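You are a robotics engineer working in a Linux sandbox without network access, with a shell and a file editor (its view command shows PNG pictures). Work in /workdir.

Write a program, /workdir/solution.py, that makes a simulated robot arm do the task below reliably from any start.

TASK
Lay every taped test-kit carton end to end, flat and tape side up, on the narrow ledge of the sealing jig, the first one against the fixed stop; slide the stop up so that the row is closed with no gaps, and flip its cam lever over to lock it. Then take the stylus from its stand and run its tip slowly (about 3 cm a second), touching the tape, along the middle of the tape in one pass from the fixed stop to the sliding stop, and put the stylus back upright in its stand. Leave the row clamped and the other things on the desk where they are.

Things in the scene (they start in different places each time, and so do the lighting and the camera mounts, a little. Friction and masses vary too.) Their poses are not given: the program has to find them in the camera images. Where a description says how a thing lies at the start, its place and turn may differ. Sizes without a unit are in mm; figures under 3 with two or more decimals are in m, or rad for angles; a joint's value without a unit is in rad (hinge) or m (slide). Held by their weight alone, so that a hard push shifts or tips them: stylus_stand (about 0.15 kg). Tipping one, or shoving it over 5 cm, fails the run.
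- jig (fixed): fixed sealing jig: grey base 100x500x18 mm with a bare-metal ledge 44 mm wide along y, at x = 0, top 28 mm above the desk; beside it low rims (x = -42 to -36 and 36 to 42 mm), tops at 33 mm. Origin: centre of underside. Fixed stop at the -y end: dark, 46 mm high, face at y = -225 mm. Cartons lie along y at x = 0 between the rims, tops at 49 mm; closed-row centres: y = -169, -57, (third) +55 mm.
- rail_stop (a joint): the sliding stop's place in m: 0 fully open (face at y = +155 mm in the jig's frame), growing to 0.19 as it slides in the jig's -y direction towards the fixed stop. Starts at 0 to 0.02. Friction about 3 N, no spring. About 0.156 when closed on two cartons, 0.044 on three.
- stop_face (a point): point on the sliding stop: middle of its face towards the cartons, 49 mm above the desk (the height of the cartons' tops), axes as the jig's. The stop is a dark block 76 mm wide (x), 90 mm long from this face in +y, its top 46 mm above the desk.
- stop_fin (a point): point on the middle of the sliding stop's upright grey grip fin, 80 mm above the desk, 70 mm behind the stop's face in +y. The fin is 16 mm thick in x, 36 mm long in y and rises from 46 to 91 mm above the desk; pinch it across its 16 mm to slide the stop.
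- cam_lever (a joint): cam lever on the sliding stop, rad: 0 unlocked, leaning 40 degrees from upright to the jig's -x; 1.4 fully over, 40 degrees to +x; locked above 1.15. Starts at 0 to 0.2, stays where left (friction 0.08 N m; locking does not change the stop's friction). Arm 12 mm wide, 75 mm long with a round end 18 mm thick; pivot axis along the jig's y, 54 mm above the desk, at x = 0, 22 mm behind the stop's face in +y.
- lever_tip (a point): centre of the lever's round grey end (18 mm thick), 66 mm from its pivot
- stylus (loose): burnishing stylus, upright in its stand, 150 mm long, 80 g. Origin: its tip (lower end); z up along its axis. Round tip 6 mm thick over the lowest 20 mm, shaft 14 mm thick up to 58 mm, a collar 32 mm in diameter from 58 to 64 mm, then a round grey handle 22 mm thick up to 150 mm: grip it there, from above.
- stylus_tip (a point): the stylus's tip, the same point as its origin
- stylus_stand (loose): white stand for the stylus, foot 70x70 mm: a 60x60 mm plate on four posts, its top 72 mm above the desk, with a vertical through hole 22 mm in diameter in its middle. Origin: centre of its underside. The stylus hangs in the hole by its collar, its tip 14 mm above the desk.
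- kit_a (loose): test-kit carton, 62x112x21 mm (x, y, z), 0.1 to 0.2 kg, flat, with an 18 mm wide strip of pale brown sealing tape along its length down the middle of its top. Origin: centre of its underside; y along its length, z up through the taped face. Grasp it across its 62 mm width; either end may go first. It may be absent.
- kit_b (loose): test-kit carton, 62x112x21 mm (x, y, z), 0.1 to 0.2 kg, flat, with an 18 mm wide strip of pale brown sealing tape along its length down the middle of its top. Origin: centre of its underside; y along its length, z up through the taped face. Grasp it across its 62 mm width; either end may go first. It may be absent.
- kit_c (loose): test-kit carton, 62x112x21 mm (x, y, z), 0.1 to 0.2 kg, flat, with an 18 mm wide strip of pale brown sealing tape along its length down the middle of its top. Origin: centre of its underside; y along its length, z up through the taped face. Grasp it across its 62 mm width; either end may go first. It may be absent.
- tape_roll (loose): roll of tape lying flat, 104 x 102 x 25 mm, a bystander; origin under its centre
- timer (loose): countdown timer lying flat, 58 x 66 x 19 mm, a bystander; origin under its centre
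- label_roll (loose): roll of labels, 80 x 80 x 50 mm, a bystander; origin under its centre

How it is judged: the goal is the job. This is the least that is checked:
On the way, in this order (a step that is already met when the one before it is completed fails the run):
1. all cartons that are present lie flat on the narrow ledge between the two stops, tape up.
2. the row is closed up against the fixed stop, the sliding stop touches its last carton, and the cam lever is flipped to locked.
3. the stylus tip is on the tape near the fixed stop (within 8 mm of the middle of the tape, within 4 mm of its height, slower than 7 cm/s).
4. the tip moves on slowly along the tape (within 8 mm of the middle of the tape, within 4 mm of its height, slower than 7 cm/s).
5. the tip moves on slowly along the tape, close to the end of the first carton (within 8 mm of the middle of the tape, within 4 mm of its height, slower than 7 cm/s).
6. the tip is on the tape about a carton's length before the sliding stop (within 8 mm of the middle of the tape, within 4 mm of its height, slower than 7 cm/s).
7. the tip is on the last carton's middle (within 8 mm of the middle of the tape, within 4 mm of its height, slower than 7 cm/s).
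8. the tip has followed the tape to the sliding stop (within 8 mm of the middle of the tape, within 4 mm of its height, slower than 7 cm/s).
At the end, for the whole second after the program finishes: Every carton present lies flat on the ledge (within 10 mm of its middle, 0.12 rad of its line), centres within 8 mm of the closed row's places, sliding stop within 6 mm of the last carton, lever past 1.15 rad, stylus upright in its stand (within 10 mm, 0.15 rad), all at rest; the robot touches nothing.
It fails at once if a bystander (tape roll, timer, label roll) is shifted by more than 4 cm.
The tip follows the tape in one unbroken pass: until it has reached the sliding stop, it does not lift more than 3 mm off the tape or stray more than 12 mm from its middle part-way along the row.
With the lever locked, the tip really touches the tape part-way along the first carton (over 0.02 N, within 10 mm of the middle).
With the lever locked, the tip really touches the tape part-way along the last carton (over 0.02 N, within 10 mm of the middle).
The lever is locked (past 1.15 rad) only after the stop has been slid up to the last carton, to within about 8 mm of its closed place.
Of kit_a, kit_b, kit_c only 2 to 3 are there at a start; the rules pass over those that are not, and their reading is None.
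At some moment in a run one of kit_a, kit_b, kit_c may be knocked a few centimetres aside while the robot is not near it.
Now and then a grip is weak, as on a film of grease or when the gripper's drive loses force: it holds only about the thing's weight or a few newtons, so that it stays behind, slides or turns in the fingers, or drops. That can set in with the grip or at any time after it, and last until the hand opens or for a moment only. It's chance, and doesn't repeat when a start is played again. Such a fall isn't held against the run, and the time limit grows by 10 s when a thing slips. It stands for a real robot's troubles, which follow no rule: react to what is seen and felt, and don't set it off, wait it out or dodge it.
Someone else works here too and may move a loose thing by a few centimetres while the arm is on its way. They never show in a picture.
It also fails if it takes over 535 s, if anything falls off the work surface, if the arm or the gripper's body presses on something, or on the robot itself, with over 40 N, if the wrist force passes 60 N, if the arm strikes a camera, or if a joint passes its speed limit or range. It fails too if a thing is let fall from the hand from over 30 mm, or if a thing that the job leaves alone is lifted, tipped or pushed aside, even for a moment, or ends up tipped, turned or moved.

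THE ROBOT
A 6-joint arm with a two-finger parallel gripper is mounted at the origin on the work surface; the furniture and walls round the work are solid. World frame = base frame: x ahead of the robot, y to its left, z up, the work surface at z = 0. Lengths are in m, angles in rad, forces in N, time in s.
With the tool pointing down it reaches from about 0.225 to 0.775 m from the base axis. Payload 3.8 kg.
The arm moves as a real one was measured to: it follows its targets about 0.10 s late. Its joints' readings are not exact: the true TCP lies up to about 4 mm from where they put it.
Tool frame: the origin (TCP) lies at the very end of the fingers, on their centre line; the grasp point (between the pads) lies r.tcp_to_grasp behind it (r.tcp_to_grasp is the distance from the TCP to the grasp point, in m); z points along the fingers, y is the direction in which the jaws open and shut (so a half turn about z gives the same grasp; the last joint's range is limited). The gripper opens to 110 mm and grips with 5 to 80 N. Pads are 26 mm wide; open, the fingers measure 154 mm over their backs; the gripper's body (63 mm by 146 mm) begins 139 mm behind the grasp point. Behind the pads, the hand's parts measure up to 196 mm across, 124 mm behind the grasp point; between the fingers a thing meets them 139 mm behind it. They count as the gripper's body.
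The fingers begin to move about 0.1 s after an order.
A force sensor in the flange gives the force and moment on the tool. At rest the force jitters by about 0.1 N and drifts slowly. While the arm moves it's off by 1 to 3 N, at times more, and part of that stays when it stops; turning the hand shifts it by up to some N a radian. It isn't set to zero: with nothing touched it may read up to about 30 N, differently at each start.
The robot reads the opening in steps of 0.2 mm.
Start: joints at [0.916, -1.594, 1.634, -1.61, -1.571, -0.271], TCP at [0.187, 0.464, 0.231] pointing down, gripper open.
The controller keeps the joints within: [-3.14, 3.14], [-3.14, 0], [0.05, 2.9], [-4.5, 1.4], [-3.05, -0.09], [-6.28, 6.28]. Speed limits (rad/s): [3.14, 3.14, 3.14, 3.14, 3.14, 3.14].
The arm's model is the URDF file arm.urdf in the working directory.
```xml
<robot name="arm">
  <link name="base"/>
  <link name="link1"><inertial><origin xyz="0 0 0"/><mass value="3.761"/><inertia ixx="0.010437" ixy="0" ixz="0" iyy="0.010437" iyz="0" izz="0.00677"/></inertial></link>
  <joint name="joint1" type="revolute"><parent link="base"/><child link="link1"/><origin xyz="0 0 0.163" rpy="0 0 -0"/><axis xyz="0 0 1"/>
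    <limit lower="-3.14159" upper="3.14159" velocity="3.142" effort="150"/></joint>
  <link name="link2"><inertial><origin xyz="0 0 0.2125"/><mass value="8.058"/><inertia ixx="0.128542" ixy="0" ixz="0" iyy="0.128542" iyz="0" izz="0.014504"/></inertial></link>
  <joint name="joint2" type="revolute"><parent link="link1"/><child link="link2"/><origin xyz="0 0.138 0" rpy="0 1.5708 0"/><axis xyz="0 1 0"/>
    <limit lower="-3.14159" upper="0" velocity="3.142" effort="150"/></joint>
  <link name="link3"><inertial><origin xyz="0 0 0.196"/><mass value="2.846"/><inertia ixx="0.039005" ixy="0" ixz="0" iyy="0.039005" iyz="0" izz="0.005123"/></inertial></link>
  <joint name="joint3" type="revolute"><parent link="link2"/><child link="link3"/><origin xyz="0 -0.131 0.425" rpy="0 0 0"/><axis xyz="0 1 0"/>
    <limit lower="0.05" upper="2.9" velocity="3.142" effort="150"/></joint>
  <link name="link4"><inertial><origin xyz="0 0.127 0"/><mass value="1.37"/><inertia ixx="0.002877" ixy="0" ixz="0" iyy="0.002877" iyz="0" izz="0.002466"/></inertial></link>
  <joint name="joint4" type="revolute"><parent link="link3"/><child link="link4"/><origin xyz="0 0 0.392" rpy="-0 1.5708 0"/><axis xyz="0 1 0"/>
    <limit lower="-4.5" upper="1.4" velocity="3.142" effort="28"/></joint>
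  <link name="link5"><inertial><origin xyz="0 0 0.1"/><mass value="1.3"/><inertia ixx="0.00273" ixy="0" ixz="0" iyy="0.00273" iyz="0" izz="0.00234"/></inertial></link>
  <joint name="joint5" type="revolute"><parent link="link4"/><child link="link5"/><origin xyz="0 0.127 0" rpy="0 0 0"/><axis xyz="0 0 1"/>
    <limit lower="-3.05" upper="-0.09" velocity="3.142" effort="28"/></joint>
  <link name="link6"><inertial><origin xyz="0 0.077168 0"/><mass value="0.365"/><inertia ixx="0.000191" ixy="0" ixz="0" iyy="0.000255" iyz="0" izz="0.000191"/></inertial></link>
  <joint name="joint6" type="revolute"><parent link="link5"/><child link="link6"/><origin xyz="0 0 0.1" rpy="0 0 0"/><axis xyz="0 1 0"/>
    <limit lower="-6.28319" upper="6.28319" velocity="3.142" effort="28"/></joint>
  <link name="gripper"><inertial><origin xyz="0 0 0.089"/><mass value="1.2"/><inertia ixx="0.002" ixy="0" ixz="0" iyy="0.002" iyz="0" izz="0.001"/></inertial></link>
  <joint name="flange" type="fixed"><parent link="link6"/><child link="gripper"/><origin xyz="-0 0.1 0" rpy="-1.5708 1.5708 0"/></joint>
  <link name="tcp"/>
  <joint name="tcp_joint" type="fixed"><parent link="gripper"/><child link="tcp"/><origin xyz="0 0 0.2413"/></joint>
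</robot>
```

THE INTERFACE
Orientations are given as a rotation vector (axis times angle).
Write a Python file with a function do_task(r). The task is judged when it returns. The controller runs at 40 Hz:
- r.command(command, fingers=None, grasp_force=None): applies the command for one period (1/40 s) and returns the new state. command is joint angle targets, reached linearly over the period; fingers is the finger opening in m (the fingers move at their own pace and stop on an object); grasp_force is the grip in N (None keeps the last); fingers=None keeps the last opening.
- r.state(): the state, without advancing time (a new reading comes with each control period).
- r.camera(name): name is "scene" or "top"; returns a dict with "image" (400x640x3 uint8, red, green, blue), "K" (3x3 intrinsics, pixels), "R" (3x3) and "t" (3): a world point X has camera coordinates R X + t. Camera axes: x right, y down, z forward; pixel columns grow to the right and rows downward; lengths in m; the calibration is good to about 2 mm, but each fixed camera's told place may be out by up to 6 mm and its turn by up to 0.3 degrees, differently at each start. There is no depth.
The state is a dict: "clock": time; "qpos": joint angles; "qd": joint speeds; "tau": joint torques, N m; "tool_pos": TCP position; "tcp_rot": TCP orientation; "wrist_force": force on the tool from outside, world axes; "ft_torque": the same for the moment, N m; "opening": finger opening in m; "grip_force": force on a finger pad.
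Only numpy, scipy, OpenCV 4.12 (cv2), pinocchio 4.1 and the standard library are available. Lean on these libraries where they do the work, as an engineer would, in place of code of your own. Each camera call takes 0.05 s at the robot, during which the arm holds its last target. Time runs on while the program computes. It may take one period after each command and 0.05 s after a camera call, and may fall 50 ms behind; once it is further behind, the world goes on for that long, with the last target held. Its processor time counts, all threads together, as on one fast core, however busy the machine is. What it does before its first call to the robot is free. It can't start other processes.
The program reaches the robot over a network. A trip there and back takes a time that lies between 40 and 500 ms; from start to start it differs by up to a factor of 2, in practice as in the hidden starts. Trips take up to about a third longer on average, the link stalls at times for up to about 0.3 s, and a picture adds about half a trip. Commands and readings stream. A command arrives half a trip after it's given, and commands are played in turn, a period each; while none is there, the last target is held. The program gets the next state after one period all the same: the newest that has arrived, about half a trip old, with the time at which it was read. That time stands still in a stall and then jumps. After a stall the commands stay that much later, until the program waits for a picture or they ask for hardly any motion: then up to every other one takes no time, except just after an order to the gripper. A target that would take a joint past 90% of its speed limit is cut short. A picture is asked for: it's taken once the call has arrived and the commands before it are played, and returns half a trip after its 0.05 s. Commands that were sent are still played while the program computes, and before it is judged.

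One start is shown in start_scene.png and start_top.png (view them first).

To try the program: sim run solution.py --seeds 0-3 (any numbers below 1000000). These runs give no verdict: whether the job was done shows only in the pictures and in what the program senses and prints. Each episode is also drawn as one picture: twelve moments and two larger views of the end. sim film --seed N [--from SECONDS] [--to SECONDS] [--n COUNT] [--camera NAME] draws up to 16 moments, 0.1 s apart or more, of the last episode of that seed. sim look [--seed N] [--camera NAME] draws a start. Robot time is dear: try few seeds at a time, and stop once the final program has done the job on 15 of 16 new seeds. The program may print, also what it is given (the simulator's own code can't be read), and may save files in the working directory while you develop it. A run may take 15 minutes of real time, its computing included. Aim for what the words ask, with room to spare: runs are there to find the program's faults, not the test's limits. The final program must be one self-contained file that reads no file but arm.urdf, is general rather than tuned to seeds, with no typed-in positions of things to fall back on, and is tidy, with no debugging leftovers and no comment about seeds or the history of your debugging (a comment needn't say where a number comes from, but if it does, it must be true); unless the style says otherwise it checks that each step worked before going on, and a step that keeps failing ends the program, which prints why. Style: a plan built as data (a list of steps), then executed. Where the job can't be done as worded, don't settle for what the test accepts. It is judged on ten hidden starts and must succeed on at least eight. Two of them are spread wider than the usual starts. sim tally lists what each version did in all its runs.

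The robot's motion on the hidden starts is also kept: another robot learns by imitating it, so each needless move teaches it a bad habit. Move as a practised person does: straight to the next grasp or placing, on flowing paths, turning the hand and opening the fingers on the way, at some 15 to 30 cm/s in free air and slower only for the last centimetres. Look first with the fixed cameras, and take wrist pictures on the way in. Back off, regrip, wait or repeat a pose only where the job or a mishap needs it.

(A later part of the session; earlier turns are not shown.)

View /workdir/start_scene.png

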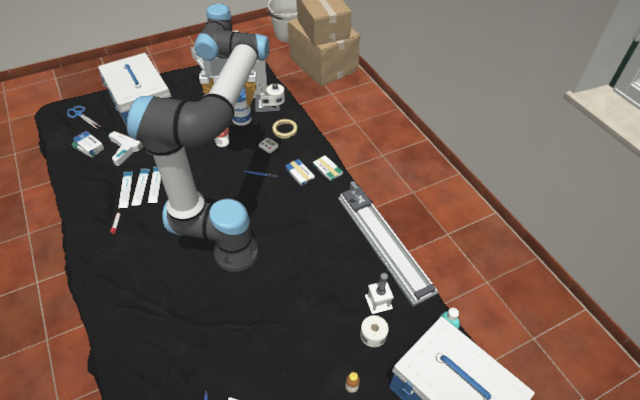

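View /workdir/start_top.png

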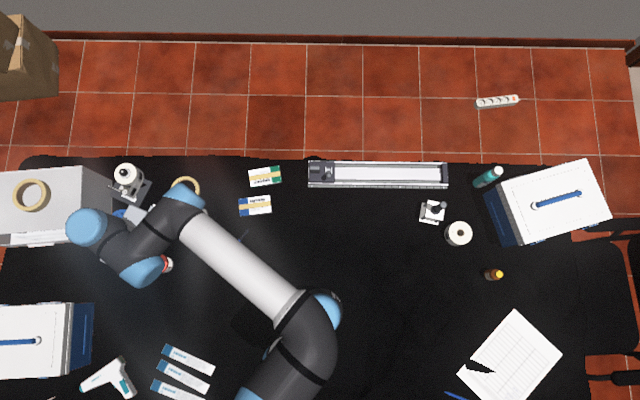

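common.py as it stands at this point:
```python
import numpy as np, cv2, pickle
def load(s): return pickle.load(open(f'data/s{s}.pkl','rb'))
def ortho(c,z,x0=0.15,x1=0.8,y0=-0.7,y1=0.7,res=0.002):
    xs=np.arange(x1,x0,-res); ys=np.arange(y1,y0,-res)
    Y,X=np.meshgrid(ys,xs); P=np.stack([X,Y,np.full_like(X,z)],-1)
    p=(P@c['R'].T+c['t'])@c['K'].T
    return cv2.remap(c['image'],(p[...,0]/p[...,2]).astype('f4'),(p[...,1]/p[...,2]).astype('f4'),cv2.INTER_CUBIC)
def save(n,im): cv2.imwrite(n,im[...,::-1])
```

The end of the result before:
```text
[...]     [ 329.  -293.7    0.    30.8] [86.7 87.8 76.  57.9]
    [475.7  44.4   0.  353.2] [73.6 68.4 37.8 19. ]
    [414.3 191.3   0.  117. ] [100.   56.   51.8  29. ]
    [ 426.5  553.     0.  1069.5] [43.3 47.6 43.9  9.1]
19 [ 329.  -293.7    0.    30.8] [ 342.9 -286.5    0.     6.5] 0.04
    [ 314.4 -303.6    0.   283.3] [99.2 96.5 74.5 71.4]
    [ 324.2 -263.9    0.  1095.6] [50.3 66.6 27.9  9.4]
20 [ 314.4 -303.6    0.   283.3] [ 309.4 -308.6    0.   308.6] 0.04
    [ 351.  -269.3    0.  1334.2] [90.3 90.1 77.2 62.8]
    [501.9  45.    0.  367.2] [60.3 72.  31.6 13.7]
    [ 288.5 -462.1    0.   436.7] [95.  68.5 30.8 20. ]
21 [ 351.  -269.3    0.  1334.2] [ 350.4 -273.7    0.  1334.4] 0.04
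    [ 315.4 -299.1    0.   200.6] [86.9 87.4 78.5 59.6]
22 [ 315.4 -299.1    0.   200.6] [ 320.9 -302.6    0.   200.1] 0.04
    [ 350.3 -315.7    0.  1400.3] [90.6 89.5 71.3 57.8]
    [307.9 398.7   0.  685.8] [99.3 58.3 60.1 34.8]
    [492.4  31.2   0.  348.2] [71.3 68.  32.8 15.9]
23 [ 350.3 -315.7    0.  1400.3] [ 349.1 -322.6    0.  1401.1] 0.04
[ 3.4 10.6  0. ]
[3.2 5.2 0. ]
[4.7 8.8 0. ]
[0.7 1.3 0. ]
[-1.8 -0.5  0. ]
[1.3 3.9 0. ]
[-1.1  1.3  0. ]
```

```bash
cd /workdir; sed -i '/if DEBUG/d' src/b_vision.py
cat > src/c_arm.py <<'E'
# ---------------------------------------------------------------------------------------------
# The arm

FAST, BRISK, SLOW = 0.26, 0.12, 0.04  # m/s: in free air, close to things, in the last centimetre
TURN_RATE = 1.3                       # rad/s
BLEND = 4.0                           # periods over which corners and changes of speed are rounded


class Arm:
    """Moves the hand, pointing down.  Poses are in the arm's own frame."""

    def __init__(self, r):
        self.r = r
        self.state = r.state()
        self.q = np.array(self.state["qpos"])
        jaws = pin.exp3(np.asarray(self.state["tcp_rot"]))[:, 1]
        self.pose = np.append(self.state["tool_pos"], np.arctan2(jaws[1], jaws[0]))
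        self.sent = deque([self.pose[:3]], maxlen=60)
        self.forces = deque([self.state["wrist_force"]], maxlen=5)
        self.lag = 24  # periods from a command to the reading that shows it
        self.guard = None  # called every period; may raise Mishap

    @property
    def force(self):
        return np.mean(self.forces, 0)

    @property
    def opening(self):
        return self.state["opening"]

    def _solve(self, pose):
        jaws, down = np.array([np.cos(pose[3]), np.sin(pose[3]), 0.0]), np.array([0.0, 0.0, -1.0])
        goal = pin.SE3(np.column_stack([np.cross(jaws, down), jaws, down]), np.array(pose[:3]))
        q = self.q
        for _ in range(10):
            jacobian = pin.computeFrameJacobian(MODEL, DATA, q, TCP)
            error = pin.log6(pin.updateFramePlacement(MODEL, DATA, TCP).actInv(goal)).vector
            if np.linalg.norm(error) < 1e-6:
                return q
            q = q + np.linalg.solve(jacobian, error)
        raise Mishap(f"the arm cannot reach {pose[:3].round(3)}")

    def send(self, pose, fingers=None, grip=None):
        self.q, self.pose = self._solve(pose), np.array(pose)
        self.state = self.r.command(self.q, fingers, grip)
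        self.forces.append(self.state["wrist_force"])
        self.sent.appendleft(self.pose[:3])
        path = np.array(self.sent)
        i = np.linalg.norm(path - self.state["tool_pos"], axis=1).argmin()
        if 0 < i < len(path) - 1 and np.linalg.norm(path[i + 1] - path[i - 1]) > 0.003:
            self.lag = i
        if self.guard:
            self.guard()

    def hold(self, periods, fingers=None, grip=None):
        for _ in range(periods):
            self.send(self.pose, fingers, grip)

    def settle(self):
        """Wait until the readings show the end of the last move."""
        self.hold(self.lag + 2)

    def facing(self, pose):
        """The same grasp with the least turn of the hand that the last joint allows."""
        turn = half_turn(pose[3] - self.pose[3])
        if abs(self.q[5] - turn) > 4.8:
            turn += np.pi * np.sign(self.q[5])
        return np.append(pose[:3], self.pose[3] + turn)

    def move(self, *legs, fingers=None, grip=None, fingers_on=0):
        """Flow through legs (pose, speed), giving the order to the fingers at the start of leg `fingers_on`."""
        poses = np.array([self.pose] + [pose for pose, _ in legs])
        steps = np.diff(poses, axis=0)
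        times = np.maximum(np.linalg.norm(steps[:, :3], axis=1) / [speed for _, speed in legs],
                           np.abs(steps[:, 3]) / TURN_RATE)
        times = np.append(0.0, np.cumsum(times + 1e-6))
        clock = np.arange(-2.5 * BLEND * DT, times[-1] + (2.5 * BLEND + 1) * DT, DT)
        path = np.column_stack([np.interp(clock, times, column) for column in poses.T])
        for t, pose in zip(clock, gaussian_filter1d(path, BLEND, axis=0, mode="nearest", truncate=2.5)):
            self.send(pose, fingers if fingers_on == 0 or t >= times[fingers_on] else None, grip)

    def feel(self, direction, reach, speed, threshold):
        """Creep along a direction until something pushes back; the pose where it did, or None."""
        direction, start = np.append(direction, 0.0), self.pose
        travel = int(reach / speed / DT)
        base = None
        for i in range(1, travel + self.lag + 6):
            self.send(start + direction * speed * DT * min(i, travel))
            if i <= self.lag + 2:
                base = self.force
            elif (base - self.force) @ direction[:3] > threshold:
                return np.append(self.state["tool_pos"], start[3])
        return None

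    def pinch(self, width, grip):
        """Close on a thing of the given width; whether it is there."""
        openings = deque(maxlen=5)
        for i in range(80):
            self.send(self.pose, 0.0, grip)
            openings.append(self.opening)
            if self.opening < width - 0.005:
                return False
            if i > 5 and self.opening < width + 0.005 and np.ptp(openings) < 0.0005:
                return True
        return False

    def release(self, opening):
        self.guard = None
        self.hold(10, opening)

    def picture(self, name):
        self.hold(2)
        shot = self.r.camera(name)
        self.state = self.r.state()
        return shot, self.state


E
cat > src/d_task.py <<'E'
# ---------------------------------------------------------------------------------------------
# The job

GRASP_Z = 0.009        # fingertips above a carton's underside: clear of the rims when it is set down
CARRY_Z = 0.062        # a carried carton's underside: just above a laid row
ROW_GAP = 0.004        # left between cartons for the sliding stop to close
CARTON_OPENING = 0.078
FIRM, LIGHT = 30.0, 8.0  # N: to carry, and to let a thing slide in the fingers when it meets something
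STYLUS_GRASP_Z = 0.120
STROKE_SPEED, STROKE_FORCE = 0.03, 4.0


class Job:
    """What is known of the desk, and the actions that the plan is made of."""

    def __init__(self, r):
        self.arm = Arm(r)
        self.home = self.arm.pose
        self.offsets = []  # (where, the world's xy less the arm's there)
        self.top_shift = np.zeros(3)
        self.row = []      # the laid cartons' poses
        self.closed = self.locked = self.stroked = self.returned = False
        self.tip_below = None  # of the stylus's tip below the fingertips, while it is held

    # -- frames and pictures

    def offset_at(self, point):
        if not self.offsets:
            return np.zeros(3)
        where, offsets = map(np.array, zip(*self.offsets))
        weights = 1 / (np.linalg.norm(where - point[:2], axis=1) + 0.01) ** 3
        return np.append(weights @ offsets / weights.sum(), 0.0)

    def aim(self, pose):
        """The arm's pose that puts the hand at a world pose."""
        return self.arm.facing(pose - np.append(self.offset_at(pose), 0.0))

    def look(self, name="scene"):
        shot, state = self.arm.picture(name)
        return Picture(shot, state, self.top_shift if name == "top" else np.zeros(3), self.offset_at(state["tool_pos"]))

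    def sight_hand(self):
        """Take a picture, and note where the fingers are in it."""
        pic = self.look()
        miss = find_fingers(pic)
        if miss is not None:
            here = pic.hand[:2] + miss[:2]
            self.offsets.append((here, here - self.arm.state["tool_pos"][:2]))
            LOG("fingers", pic.hand, self.offsets[-1][1])
        return pic

    def on_jig(self, x, y, z, yaw=0.0):
        return offset(self.jig, x, y, z, yaw)

    def slot(self, k):
        return self.on_jig(0, FIXED_FACE + CARTON_L / 2 + k * (CARTON_L + ROW_GAP), LEDGE_Z)

    @property
    def row_end(self):
        return FIXED_FACE + CARTON_L * len(self.row)

    def survey(self):
        scene, shot = self.look(), self.arm.picture("top")
        self.jig = find_jig(scene)
        self.top_shift = (self.jig - find_jig(Picture(*shot)))[:3]
        top = Picture(*shot, self.top_shift)
        self.face = find_stop(top, self.jig, OPEN_FACE - 0.02)
        self.stand = find_stand(scene, DESK, stylus=True)
        self.loose = find_cartons(scene, DESK)
        self.loose += [c for c in find_cartons(top, DESK) if all(np.linalg.norm((c - d)[:2]) > 0.04 for d in self.loose)]
        LOG("survey", self.jig, self.face, self.stand, *self.loose)

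    def holding(self, width, thing):
        def guard():
            if self.arm.opening < width - 0.006:
                self.arm.guard = None
                raise Mishap(f"the {thing} slipped from the fingers")
        self.arm.guard = guard

    # -- the cartons

    def pick_carton(self):
        arm = self.arm
        carton = min(self.loose, key=lambda c: local(self.jig, c[:3])[1])
        hover = self.aim(at_height(carton, 0.065))
        if self.row:
            clear = self.aim(self.on_jig(-0.12, self.face + 0.02, 0.11))
            legs = [(at_height(arm.pose, 0.075), BRISK), (clear, FAST)]
        else:
            legs = [(at_height((arm.pose + hover) / 2, 0.19), FAST)]
        arm.move(*legs, (hover, FAST), fingers=CARTON_OPENING)
        pic = self.sight_hand()
        self.loose = [c for c in self.loose if c is not carton]
        seen = [c for c in find_cartons(pic, around(carton, 0.15), count=4, least_seen=0.4)
                if all(np.linalg.norm((c - d)[:2]) > 0.02 for d in self.loose)]
        LOG("hover", carton, *seen)
        if not seen:
            raise Mishap("the carton is not where it was")
        carton = min(seen, key=lambda c: np.linalg.norm((c - carton)[:2]))
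        grasp = self.aim(at_height(carton, GRASP_Z))
        arm.move((at_height(grasp, 0.035), BRISK), (grasp, 0.07))
        if not arm.pinch(CARTON_W, FIRM):
            raise Mishap("the fingers did not close on the carton")
        self.holding(CARTON_W, "carton")

    def lay_carton(self):
        arm, k = self.arm, len(self.row)
        slot = self.slot(k)
        start = offset(slot, y=0.005 if k == 0 else 0.0)
        z = CARRY_Z + GRASP_Z
        hover = self.aim(at_height(start, z))
        clear = self.aim(self.on_jig(-0.125, self.face + 0.03, z))
        inside = self.aim(self.on_jig(-0.03, max(local(self.jig, slot[:3])[1], 0.0), z))
        arm.move((at_height(arm.pose, z - 0.02), BRISK), (clear, FAST), (inside, FAST), (hover, FAST))
        pic = self.sight_hand()
        seen = find_cartons(pic, around(pic.hand, 0.09), CARRY_Z, [pic.hand[3]], 1, least_seen=0.4)
        if not seen:
            raise Mishap("the carton is not seen in the fingers")
        LOG("held", pic.hand, seen[0], local(pic.hand, seen[0][:3]) * 1, np.array(self.offsets[-1][1]) - (seen[0][:2] - arm.pose[:2]))
        down = at_height(arm.pose + start - seen[0], LEDGE_Z + GRASP_Z + 0.0007)
        down[3] = hover[3]
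        legs = [(at_height(down, ROW_Z + GRASP_Z + 0.002), BRISK), (at_height(down, down[2] + 0.008), 0.07), (down, 0.025)]
        if k == 0:
            legs.append((down + offset(start, y=-0.007) - start, 0.02))
        arm.move(*legs, grip=LIGHT)
        self.row.append(arm.pose)
        arm.release(CARTON_OPENING)

    # -- the clamp

    def close_row(self):
        arm = self.arm
        fin = self.on_jig(0, self.face + FIN_BACK, FIN_TOP - 0.03)
        hover = self.aim(at_height(fin, FIN_TOP + 0.02))
        over = self.aim(self.on_jig(0, self.face - 0.02, 0.145))
        arm.move((at_height(arm.pose, 0.08), BRISK), (over, FAST), (at_height(hover, 0.14), FAST), (hover, BRISK),
                 fingers=0.04, fingers_on=1)
        pic = self.sight_hand()
        self.look("top")
        grasp = self.aim(fin)
        arm.move((grasp, BRISK))
        if not arm.pinch(FIN_W, LIGHT + 2):
            raise Mishap("the fingers did not close on the stop's fin")
        ahead = place(self.jig, (0, -1, 0)) - self.jig[:3]
        slack = ROW_GAP * len(self.row) + 0.008
        near = self.aim(self.on_jig(0, self.row_end + slack + FIN_BACK, fin[2]))
        end = self.aim(self.on_jig(0, self.row_end + 0.008 + FIN_BACK, fin[2]))
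        arm.move((near, 0.09), (end, SLOW))
        hit = arm.feel(ahead, 0.016, 0.008, 5.0)
        LOG("stop", end, hit, arm.pose)
        arm.release(0.08)
        self.face, self.closed = self.row_end, True

    def lock_lever(self):
        arm = self.arm
        opening = 0.08

        def pushing(angle, back=0.0):
            lean = angle - LEVER_OVER / 2
            return self.aim(self.on_jig(LEVER_R * np.sin(lean) - BALL_R - back + opening / 2, self.face + LEVER_BACK,
                                        PIVOT_Z + LEVER_R * np.cos(lean) - 0.008))

        start = pushing(0.0, 0.008)
        beside = self.aim(self.on_jig(-0.02, self.face + FIN_BACK - 0.01, start[2]))
        arm.move((beside, BRISK), (start, BRISK), *[(pushing(a), 0.08) for a in np.linspace(0, 1.15, 8)], grip=5.0)
        across = place(self.jig, (1, 0, 0)) - self.jig[:3]
        hit = arm.feel(across, 0.018, 0.008, 5.0)
        LOG("lever", pushing(1.4), hit, arm.pose)
        self.locked = True

    # -- the stylus

    def take_stylus(self):
        arm = self.arm
        turn = self.jig[3] + np.pi / 2
        hover = self.aim(np.append(self.stand[:2], (0.185, turn)))
        arm.move((arm.pose + (-0.01, 0, 0.05, 0), BRISK), (at_height(0.6 * arm.pose + 0.4 * hover, 0.2), FAST), (hover, FAST),
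                 fingers=0.05, fingers_on=1)
        pic = self.sight_hand()
        self.look("top")
        stand = find_stand(pic, around(self.stand, 0.12), stylus=True)
        LOG("stand", self.stand, stand)
        if stand is None:
            raise Mishap("the stylus stand is not where it was")
        self.stand = stand
        grasp = self.aim(np.append(stand[:2], (STYLUS_GRASP_Z, turn)))
        arm.move((at_height(grasp, 0.172), BRISK), (grasp, BRISK))
        if not arm.pinch(HANDLE_W, FIRM):
            raise Mishap("the fingers did not close on the stylus")
        self.holding(HANDLE_W, "stylus")
        self.tip_below = STYLUS_GRASP_Z - HANGING_TIP_Z

    def stroke(self):
        arm = self.arm
        turn = np.pi / 2
        first = self.aim(self.on_jig(0, FIXED_FACE + 0.007, ROW_Z + self.tip_below, turn))
        last = self.aim(self.on_jig(0, self.face - 0.005, ROW_Z + self.tip_below, turn))
        high = PLATE_Z + 0.02 + self.tip_below
        arm.move((at_height(arm.pose, high + 0.004), BRISK), (at_height(0.4 * arm.pose + 0.6 * first, high), FAST),
                 (at_height(first, first[2] + 0.018), FAST), (at_height(first, first[2] + 0.003), SLOW), grip=12.0)
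        hit = arm.feel((0, 0, -1), 0.008, 0.002, 2.0)
        LOG("touch", first, hit, arm.pose)
        if hit is None:
            raise Mishap("the stylus did not meet the tape")
        z = hit[2] - 0.0002
        arm.move((at_height(first, z), SLOW), grip=FIRM)
        arm.move((at_height(last, z), STROKE_SPEED))
        self.stroked = True

    def return_stylus(self):
        arm = self.arm
        turn = self.jig[3] + np.pi / 2
        hover = self.aim(np.append(self.stand[:2], (PLATE_Z + 0.015 + self.tip_below, turn)))
        arm.move((at_height(arm.pose, hover[2] - 0.015), BRISK), (at_height(0.7 * arm.pose + 0.3 * hover, hover[2] + 0.01), FAST), (hover, FAST))
        pic = self.sight_hand()
        stand = find_stand(pic, around(self.stand, 0.12), stylus=False)
        LOG("stand", self.stand, stand)
        if stand is None:
            raise Mishap("the stylus stand is not where it was")
        self.stand = stand
        down = self.aim(np.append(stand[:2], (HANGING_TIP_Z + self.tip_below + 0.0005, turn)))
        arm.move((at_height(down, hover[2] - 0.008), BRISK), (at_height(down, down[2] + 0.03), SLOW), (at_height(down, down[2] + 0.008), 0.07), (down, 0.025), grip=LIGHT)
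        arm.release(0.05)
        arm.move((at_height(down, 0.2), BRISK))
        self.look(); self.look("top")
        self.returned = True


def do_task(r):
    job = Job(r)
    job.survey()
    while job.loose:
        job.pick_carton()
        job.lay_carton()
    for step in (job.close_row, job.lock_lever, job.take_stylus, job.stroke, job.return_stylus):
        step()
E
cat > src/z_dev.py <<'E'


import pickle as _pk, traceback as _tb, os as _os, time as _time
_REC = dict(log=[], pics=[], notes=[])
def LOG(*a):
    t = _REC['log'][-1][3]['clock'] if _REC['log'] else 0
    print('%6.1f' % t, *[np.round(np.asarray(x) * 1e3, 1) if isinstance(x, (np.ndarray, float)) else x for x in a])
    _REC['notes'].append((len(_REC['log']), len(_REC['pics']), a))
class _Proxy:
    def __init__(s, r): s.r = r; s.tcp_to_grasp = r.tcp_to_grasp
    def state(s): return s.r.state()
    def command(s, q, f=None, g=None):
        st = s.r.command(q, f, g); _REC['log'].append((np.array(q), f, g, st)); return st
    def camera(s, n):
        c = s.r.camera(n); _REC['pics'].append((n, c, s.r.state(), len(_REC['log']))); return c
_do = do_task
def do_task(r):
    np.set_printoptions(suppress=True, linewidth=250)
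    try: _do(_Proxy(r))
    except Exception: print(_tb.format_exc())
    finally:
        f = 'runs/r_%d.pkl' % (abs(r.state()['clock'] * 1000) + _os.getpid() * 1000000); _pk.dump(_REC, open(f, 'wb')); print('SAVED', f)
E
mkdir -p runs; cat > go.sh <<'E'
#!/bin/bash
cd /workdir; cat src/a_head.py src/b_vision.py src/c_arm.py src/d_task.py src/z_dev.py > dev.py
sim run dev.py --seeds $1 > out.txt 2>&1
awk '/^seed [0-9]+:/{s=$2;sub(":","",s)} /SAVED/{system("mv "$2" runs/s"s".pkl");next} {print}' out.txt
E
chmod +x go.sh; ./go.sh 0
```

```text
seed 0: ran (1.3 s)
  peaks (forces smoothed over 0.04 s; joint_speed as a share of its limit): {'wrist_N': 0.03, 'joint_speed': 0.0}
  printed:
    Traceback (most recent call last):
      File "/workdir/dev.py", line 731, in do_task
        try: _do(_Proxy(r))
             ~~~^^^^^^^^^^^
      File "/workdir/dev.py", line 707, in do_task
        job.survey()
        ~~~~~~~~~~^^
      File "/workdir/dev.py", line 539, in survey
        scene, shot = self.look(), self.arm.picture("top")
                      ~~~~~~~~~^^
      File "/workdir/dev.py", line 515, in look
        shot, state = self.arm.picture(name)
                      ~~~~~~~~~~~~~~~~^^^^^^
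      File "/workdir/dev.py", line 471, in picture
        self.hold(2)
        ~~~~~~~~~^^^
      File "/workdir/dev.py", line 416, in hold
        self.send(self.pose, fingers, grip)
        ~~~~~~~~~^^^^^^^^^^^^^^^^^^^^^^^^^^
      File "/workdir/dev.py", line 403, in send
        self.q, self.pose = self._solve(pose), np.array(pose)
                            ~~~~~~~~~~~^^^^^^
      File "/workdir/dev.py", line 400, in _solve
        raise Mishap(f"the arm cannot reach {pose[:3].round(3)}")
    program.Mishap: the arm cannot reach [0.187 0.464 0.231]
    
1 run
```

```bash
cd /workdir; python - <<'E'
s=open('src/c_arm.py').read()
s=s.replace('''            jacobian = pin.computeFrameJacobian(MODEL, DATA, q, TCP)
            error = pin.log6(pin.updateFramePlacement(MODEL, DATA, TCP).actInv(goal)).vector
''','''            pin.framesForwardKinematics(MODEL, DATA, q)
            error = pin.log6(DATA.oMf[TCP].actInv(goal)).vector
''').replace("solve(jacobian, error)","solve(pin.computeFrameJacobian(MODEL, DATA, q, TCP), error)")
open('src/c_arm.py','w').write(s)
E
./go.sh 0
```

```text
seed 0: ran (61.57 s, 0.36 s of it while the program computed)
  peaks (forces smoothed over 0.04 s; joint_speed as a share of its limit): {'wrist_N': 14.7, 'joint_speed': 0.51}; upsets: ['kit_a knocked at 52.8 s']
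  printed:
       0.5 survey [ 473.8 -150.2    0.    14.6] 145.0 [ 269.7 -322.6    0.  1406. ] [ 357.4  288.3    0.  2927.2] [ 444.3  206.8    0.  3007.6] [ 442.8  382.1    0.  3047.7]
       3.6 fingers [ 444.3  206.8   65.  3007.6] [2.4 3.7]
       3.6 hover [ 444.3  206.8    0.  3007.6] [ 444.4  206.6    0.  3009.3]
       9.2 fingers [  476.1  -314.1    70.8 -3127. ] [-4.2 -2.2]
       9.2 held [  476.1  -314.1    70.8 -3127. ] [  473.6  -333.6    62.  -3141.4] [ 2.8 19.5 -8.8] [-4.  13.5]
      14.9 fingers [ 357.4  288.3   65.  2927.3] [3.2 6.8]
      14.9 hover [ 357.4  288.3    0.  2927.2] [ 357.6  289.     0.  2927.7]
      20.4 fingers [  474.5  -203.1    70.8 -3127. ] [-3.3 -1.6]
      20.4 held [  474.5  -203.1    70.8 -3127. ] [  478.1  -212.4    62.  -3147.9] [-3.5  9.4 -8.8] [-2.9  9.6]
      25.7 fingers [ 442.8  382.1   65.  3047.7] [3.3 4.5]
      25.7 hover [ 442.8  382.1    0.  3047.7] [ 442.4  380.7    0.  3041.6]
      31.3 fingers [  472.8   -87.1    70.9 -3127. ] [-2.8 -1.4]
      31.3 held [  472.8   -87.1    70.9 -3127. ] [  476.2  -100.6    62.  -3109.9] [-3.2 13.5 -8.9] [-3.3 13.1]
      35.4 fingers [  470.6    64.7   111.  -3127. ] [2.  1.5]
      41.9 stop [ 469.2   37.3   61.  3156.2] None [ 469.4   21.3   61.  3156.2]
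      47.0 lever [ 546.1  -16.2   96.5 3156.2] [ 548.5  -16.   105.  3156.2] [ 550.3  -16.1  105.4 3156.2]
      49.6 fingers [  269.7  -322.6   185.  -1556.3] [-1.4  1.5]
      50.3 stand [ 269.7 -322.6    0.  1406. ] [ 270.  -322.3    0.  1410.4]
      59.9 touch [ 481.1 -366.1  155.  4727. ] None [ 481.1 -366.1  150.  4727. ]
    Traceback (most recent call last):
      File "/workdir/dev.py", line 731, in do_task
        try: _do(_Proxy(r))
             ~~~^^^^^^^^^^^
      File "/workdir/dev.py", line 712, in do_task
        step()
        ~~~~^^
      File "/workdir/dev.py", line 680, in stroke
        raise Mishap("the stylus did not meet the tape")
    program.Mishap: the stylus did not meet the tape
    
seed 0 drawn, picture: /workdir/pics/film_29_0.png
1 run
```

```bash
cd /workdir; cat > show.py <<'E'
from common import *
import sys,pinocchio as pin
R=pickle.load(open(f'runs/s{sys.argv[1]}.pkl','rb'));ims=[]
sel=[int(a) for a in sys.argv[2:]] or range(len(R['pics']))
for i in sel:
    n,c,s,k=R['pics'][i]
    im=ortho(c,0.049,0.2,0.6,-0.45,0.52,0.0015).copy();cv2.putText(im,f"{i} {n} {s['clock']:.1f}",(5,15),0,.5,(255,255,0));ims.append(im)
while len(ims)%3:ims.append(ims[0]*0)
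save('z0.png',np.vstack([np.hstack(ims[i:i+3]) for i in range(0,len(ims),3)]))
E
cat > tr.py <<'E'
from common import *
import sys,pinocchio as pin
M=pin.buildModelFromUrdf('arm.urdf');D=M.createData();F=M.getFrameId('tcp')
np.set_printoptions(suppress=True,linewidth=200,precision=1,floatmode='fixed')
R=pickle.load(open(f'runs/s{sys.argv[1]}.pkl','rb'));a,b=float(sys.argv[2]),float(sys.argv[3]);st=int(sys.argv[4]) if len(sys.argv)>4 else 4
f0=None
for i,(q,f,g,s) in enumerate(R['log']):
    if a<=s['clock']<=b and i%st==0:
        pin.framesForwardKinematics(M,D,q)
        if f0 is None:f0=s['wrist_force']
        print('%.2f'%s['clock'],D.oMf[F].translation*1e3,s['tool_pos']*1e3,'F',s['wrist_force']-f0,'o %.1f g %.1f'%(s['opening']*1e3,s['grip_force']),f,g)
E
python show.py 0; sim film --seed 0 --from 52 --to 54.5 --n 9 --camera top; python tr.py 0 36 47.5 6
```

View /workdir/z0.png

View /workdir/pics/film_29_0.png

```text
picture: /workdir/pics/part_0_0.png
36.04 [470.7  63.2 111.0] [470.7  63.2 111.0] F [0.0 0.0 0.0] o 40.0 g 0.0 None None
36.82 [470.7  63.2 110.5] [470.7  63.2 111.0] F [ 0.3 -0.1 -0.1] o 40.0 g 0.0 None None
36.97 [470.4  63.2 104.7] [470.7  63.2 111.0] F [ 0.0 -0.0 -0.1] o 40.0 g 0.0 None None
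37.11 [469.9  63.2  89.9] [470.7  63.2 111.0] F [ 0.0 -0.2 -0.2] o 40.0 g 0.0 None None
37.27 [469.2  63.3  73.1] [470.7  63.2 110.7] F [ 0.4 -0.4  0.4] o 40.0 g 0.0 None None
37.39 [468.8  63.3  63.0] [470.7  63.2 107.6] F [ 0.4 -0.6  0.5] o 40.0 g 0.0 None None
37.57 [468.7  63.3  61.0] [470.2  63.2  93.4] F [ 0.6 -0.4 -1.0] o 40.0 g 0.0 None None
37.72 [468.7  63.3  61.0] [469.3  63.3  76.7] F [ 0.5 -0.6 -0.4] o 40.0 g 0.0 0.0 10.0
37.85 [468.7  63.3  61.0] [468.7  63.3  65.7] F [ 0.1 -0.2 -0.6] o 40.0 g 0.0 0.0 10.0
38.02 [468.7  63.3  61.0] [468.6  63.3  61.3] F [ 0.3  0.4 -0.8] o 40.0 g 0.0 0.0 10.0
38.17 [468.7  63.3  61.0] [468.7  63.3  61.0] F [ 0.5  0.0 -0.6] o 28.4 g 0.0 0.0 10.0
38.32 [468.7  63.3  61.0] [468.9  63.3  61.0] F [ 2.9 -0.0 -2.2] o 15.4 g 10.0 0.0 10.0
38.47 [468.7  62.9  61.0] [468.9  63.3  61.0] F [ 3.1 -0.1 -2.1] o 15.4 g 10.0 None None
38.62 [468.8  58.8  61.0] [468.9  63.3  61.0] F [ 3.0 -0.2 -2.1] o 15.4 g 10.0 None None
38.77 [468.9  49.9  61.0] [468.9  63.3  61.0] F [ 3.1 -0.3 -2.1] o 15.4 g 10.0 None None
38.91 [469.1  42.8  61.0] [468.9  63.2  61.0] F [ 3.1  2.3 -1.9] o 15.4 g 10.0 None None
39.07 [469.1  38.5  61.0] [468.9  60.0  61.0] F [ 2.3  4.8 -1.9] o 15.4 g 10.0 None None
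39.22 [469.2  37.4  61.0] [469.1  51.9  61.0] F [ 2.1  4.0 -2.4] o 15.4 g 10.0 None None
39.37 [469.2  36.9  61.0] [469.2  44.7  61.0] F [ 3.0  5.4 -2.0] o 15.4 g 10.0 None None
39.52 [469.2  35.7  61.0] [469.4  40.1  61.0] F [ 2.6  6.6 -2.0] o 15.4 g 10.0 None None
39.67 [469.2  34.5  61.0] [469.4  38.3  61.0] F [ 3.0  6.4 -1.3] o 15.4 g 10.0 None None
39.82 [469.2  33.3  61.0] [469.4  37.8  61.0] F [ 3.3  6.8 -1.2] o 15.4 g 10.0 None None
39.97 [469.2  32.1  61.0] [469.4  36.6  61.0] F [ 3.4  6.6 -2.1] o 15.4 g 10.0 None None
40.12 [469.3  30.9  61.0] [469.4  35.6  61.0] F [ 3.1  6.4 -2.4] o 15.4 g 10.0 None None
40.27 [469.3  29.7  61.0] [469.5  34.4  61.0] F [ 3.3  6.3 -2.0] o 15.4 g 10.0 None None
40.39 [469.3  28.5  61.0] [469.5  33.4  61.0] F [ 3.5  6.7 -2.0] o 15.4 g 10.0 None None
40.57 [469.3  27.3  61.0] [469.5  32.0  61.0] F [ 3.9  7.0 -2.0] o 15.4 g 10.0 None None
40.72 [469.3  26.1  61.0] [469.5  30.8  61.0] F [ 3.6  6.6 -1.7] o 15.4 g 10.0 None None
40.86 [469.3  24.9  61.0] [469.6  29.6  61.0] F [ 3.5  7.1 -1.9] o 15.4 g 10.0 None None
41.02 [469.4  23.7  61.0] [469.6  28.4  61.0] F [ 3.7  6.4 -1.9] o 15.4 g 10.0 None None
41.17 [469.4  22.5  61.0] [469.6  27.2  61.0] F [ 4.2  6.6 -2.7] o 15.4 g 10.0 None None
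41.32 [469.4  21.3  61.0] [469.6  26.0  61.0] F [ 4.7  6.3 -2.4] o 15.4 g 10.0 None None
41.47 [469.4  21.3  61.0] [469.7  24.8  61.0] F [ 4.8  6.6 -2.6] o 15.4 g 10.0 None None
41.62 [469.4  21.3  61.0] [469.7  23.6  61.0] F [ 4.4  6.7 -2.9] o 15.4 g 10.0 None None
41.77 [469.4  21.3  61.0] [469.7  22.4  61.0] F [ 4.0  6.7 -2.5] o 15.4 g 10.0 None None
41.92 [469.4  21.3  61.0] [469.7  22.1  61.0] F [ 4.5  6.4 -2.7] o 15.4 g 10.0 None None
42.07 [469.4  21.3  61.0] [469.7  22.1  61.0] F [ 4.6  6.8 -2.5] o 15.4 g 10.0 0.08 None
42.22 [469.4  21.3  61.0] [469.7  22.1  61.0] F [ 4.4  6.7 -2.7] o 15.4 g 10.0 None 5.0
42.37 [468.7  21.3  62.3] [469.7  22.1  61.0] F [ 4.5  6.4 -2.6] o 15.4 g 10.0 None 5.0
42.51 [464.4  20.8  70.2] [469.4  21.4  61.0] F [ 0.8  0.2 -0.5] o 44.5 g 0.0 None 5.0
42.66 [456.8  19.3  84.0] [469.4  21.3  61.0] F [ 1.0  0.6 -0.5] o 78.0 g 0.0 None 5.0
42.82 [451.9  12.2  94.0] [468.7  21.3  62.0] F [ 1.6  1.2 -1.2] o 80.0 g 0.0 None 5.0
42.97 [452.3  -2.6  96.4] [465.0  20.9  68.6] F [ 0.8  1.0 -1.2] o 80.0 g 0.0 None 5.0
43.12 [457.3 -14.2  97.1] [458.4  19.7  80.9] F [ 0.7  0.4 -0.8] o 80.0 g 0.0 None 5.0
43.26 [466.5 -17.0 100.5] [453.2  14.5  91.8] F [ 0.5  1.1 -0.1] o 80.0 g 0.0 None 5.0
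43.41 [477.1 -17.0 105.7] [452.2   1.6  96.1] F [-0.1  0.4 -1.1] o 80.0 g 0.0 None 5.0
43.55 [488.4 -16.8 109.6] [455.4 -10.9  96.8] F [-0.5 -0.0 -1.7] o 80.0 g 0.0 None 5.0
43.70 [500.1 -16.7 111.3] [463.3 -16.4  99.2] F [ 0.3  0.1 -1.1] o 80.0 g 0.0 None 5.0
43.87 [512.0 -16.6 110.9] [474.5 -17.0 104.5] F [-2.7 -0.1  0.3] o 80.0 g 1.2 None 5.0
43.99 [523.2 -16.4 108.5] [483.8 -16.9 108.2] F [-2.6 -0.9  2.0] o 80.0 g 1.3 None 5.0
44.17 [530.5 -16.4 106.1] [497.1 -16.8 111.0] F [-0.0  0.8  1.0] o 80.0 g 0.8 None 5.0
44.32 [532.3 -16.3 105.5] [503.3 -16.7 111.3] F [-2.2  0.6  0.3] o 80.0 g 0.8 None 5.0
44.47 [532.9 -16.3 105.4] [514.5 -16.6 110.4] F [-0.9  0.7  0.0] o 80.0 g 0.7 None None
44.59 [534.1 -16.3 105.4] [523.5 -16.5 108.3] F [ 0.1 -0.3  1.3] o 80.0 g 0.6 None None
44.77 [535.3 -16.3 105.4] [530.8 -16.3 105.9] F [-0.5  0.2 -0.3] o 80.0 g 0.5 None None
44.91 [536.5 -16.3 105.4] [532.3 -16.3 105.4] F [-0.4  0.2 -0.0] o 80.0 g 0.5 None None
45.07 [537.7 -16.3 105.4] [533.4 -16.3 105.4] F [-0.8 -0.3 -0.9] o 80.0 g 0.6 None None
45.22 [538.9 -16.2 105.4] [534.6 -16.3 105.3] F [-1.4 -0.3 -1.5] o 80.0 g 0.7 None None
45.34 [540.1 -16.2 105.4] [535.5 -16.2 105.2] F [-1.9  0.2 -2.4] o 80.0 g 0.9 None None
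45.51 [541.3 -16.2 105.4] [536.8 -16.2 105.1] F [-2.2 -0.4 -2.8] o 80.0 g 1.0 None None
45.64 [542.5 -16.2 105.4] [537.8 -16.2 105.1] F [-2.4  0.1 -3.1] o 80.0 g 1.1 None None
45.82 [543.7 -16.2 105.4] [539.2 -16.2 105.1] F [-2.7  0.3 -2.7] o 80.0 g 1.2 None None
45.96 [544.9 -16.1 105.4] [540.3 -16.2 105.1] F [-1.8  0.4 -3.3] o 80.0 g 1.2 None None
46.12 [546.1 -16.1 105.4] [541.6 -16.1 105.1] F [-2.5 -0.2 -2.3] o 80.0 g 1.2 None None
46.27 [547.3 -16.1 105.4] [542.8 -16.1 105.1] F [-2.2 -0.1 -2.4] o 80.0 g 1.1 None None
46.42 [548.5 -16.1 105.4] [544.0 -16.1 105.1] F [-2.5  0.1 -2.9] o 80.0 g 1.0 None None
46.57 [549.7 -16.1 105.4] [545.3 -16.1 105.2] F [-1.8  0.1 -1.6] o 80.0 g 0.9 None None
46.71 [550.3 -16.1 105.4] [546.4 -16.1 105.2] F [-1.7  0.2 -1.0] o 80.0 g 0.7 None None
46.86 [550.3 -16.1 105.4] [547.5 -16.1 105.2] F [-2.7  0.1 -1.1] o 80.0 g 1.6 None None
47.02 [550.3 -16.1 105.4] [548.4 -16.0 105.0] F [-6.4  0.3 -1.1] o 80.0 g 3.0 None None
47.16 [550.3 -16.1 105.7] [549.1 -16.0 104.9] F [-8.3  0.5 -0.2] o 80.2 g 4.2 None None
47.32 [549.4 -16.1 110.0] [549.1 -16.0 104.8] F [-9.1  0.7 -0.2] o 80.2 g 4.3 None None
47.47 [546.7 -16.1 123.3] [549.1 -16.0 104.9] F [-9.1  0.7 -0.2] o 80.2 g 4.3 None None
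```

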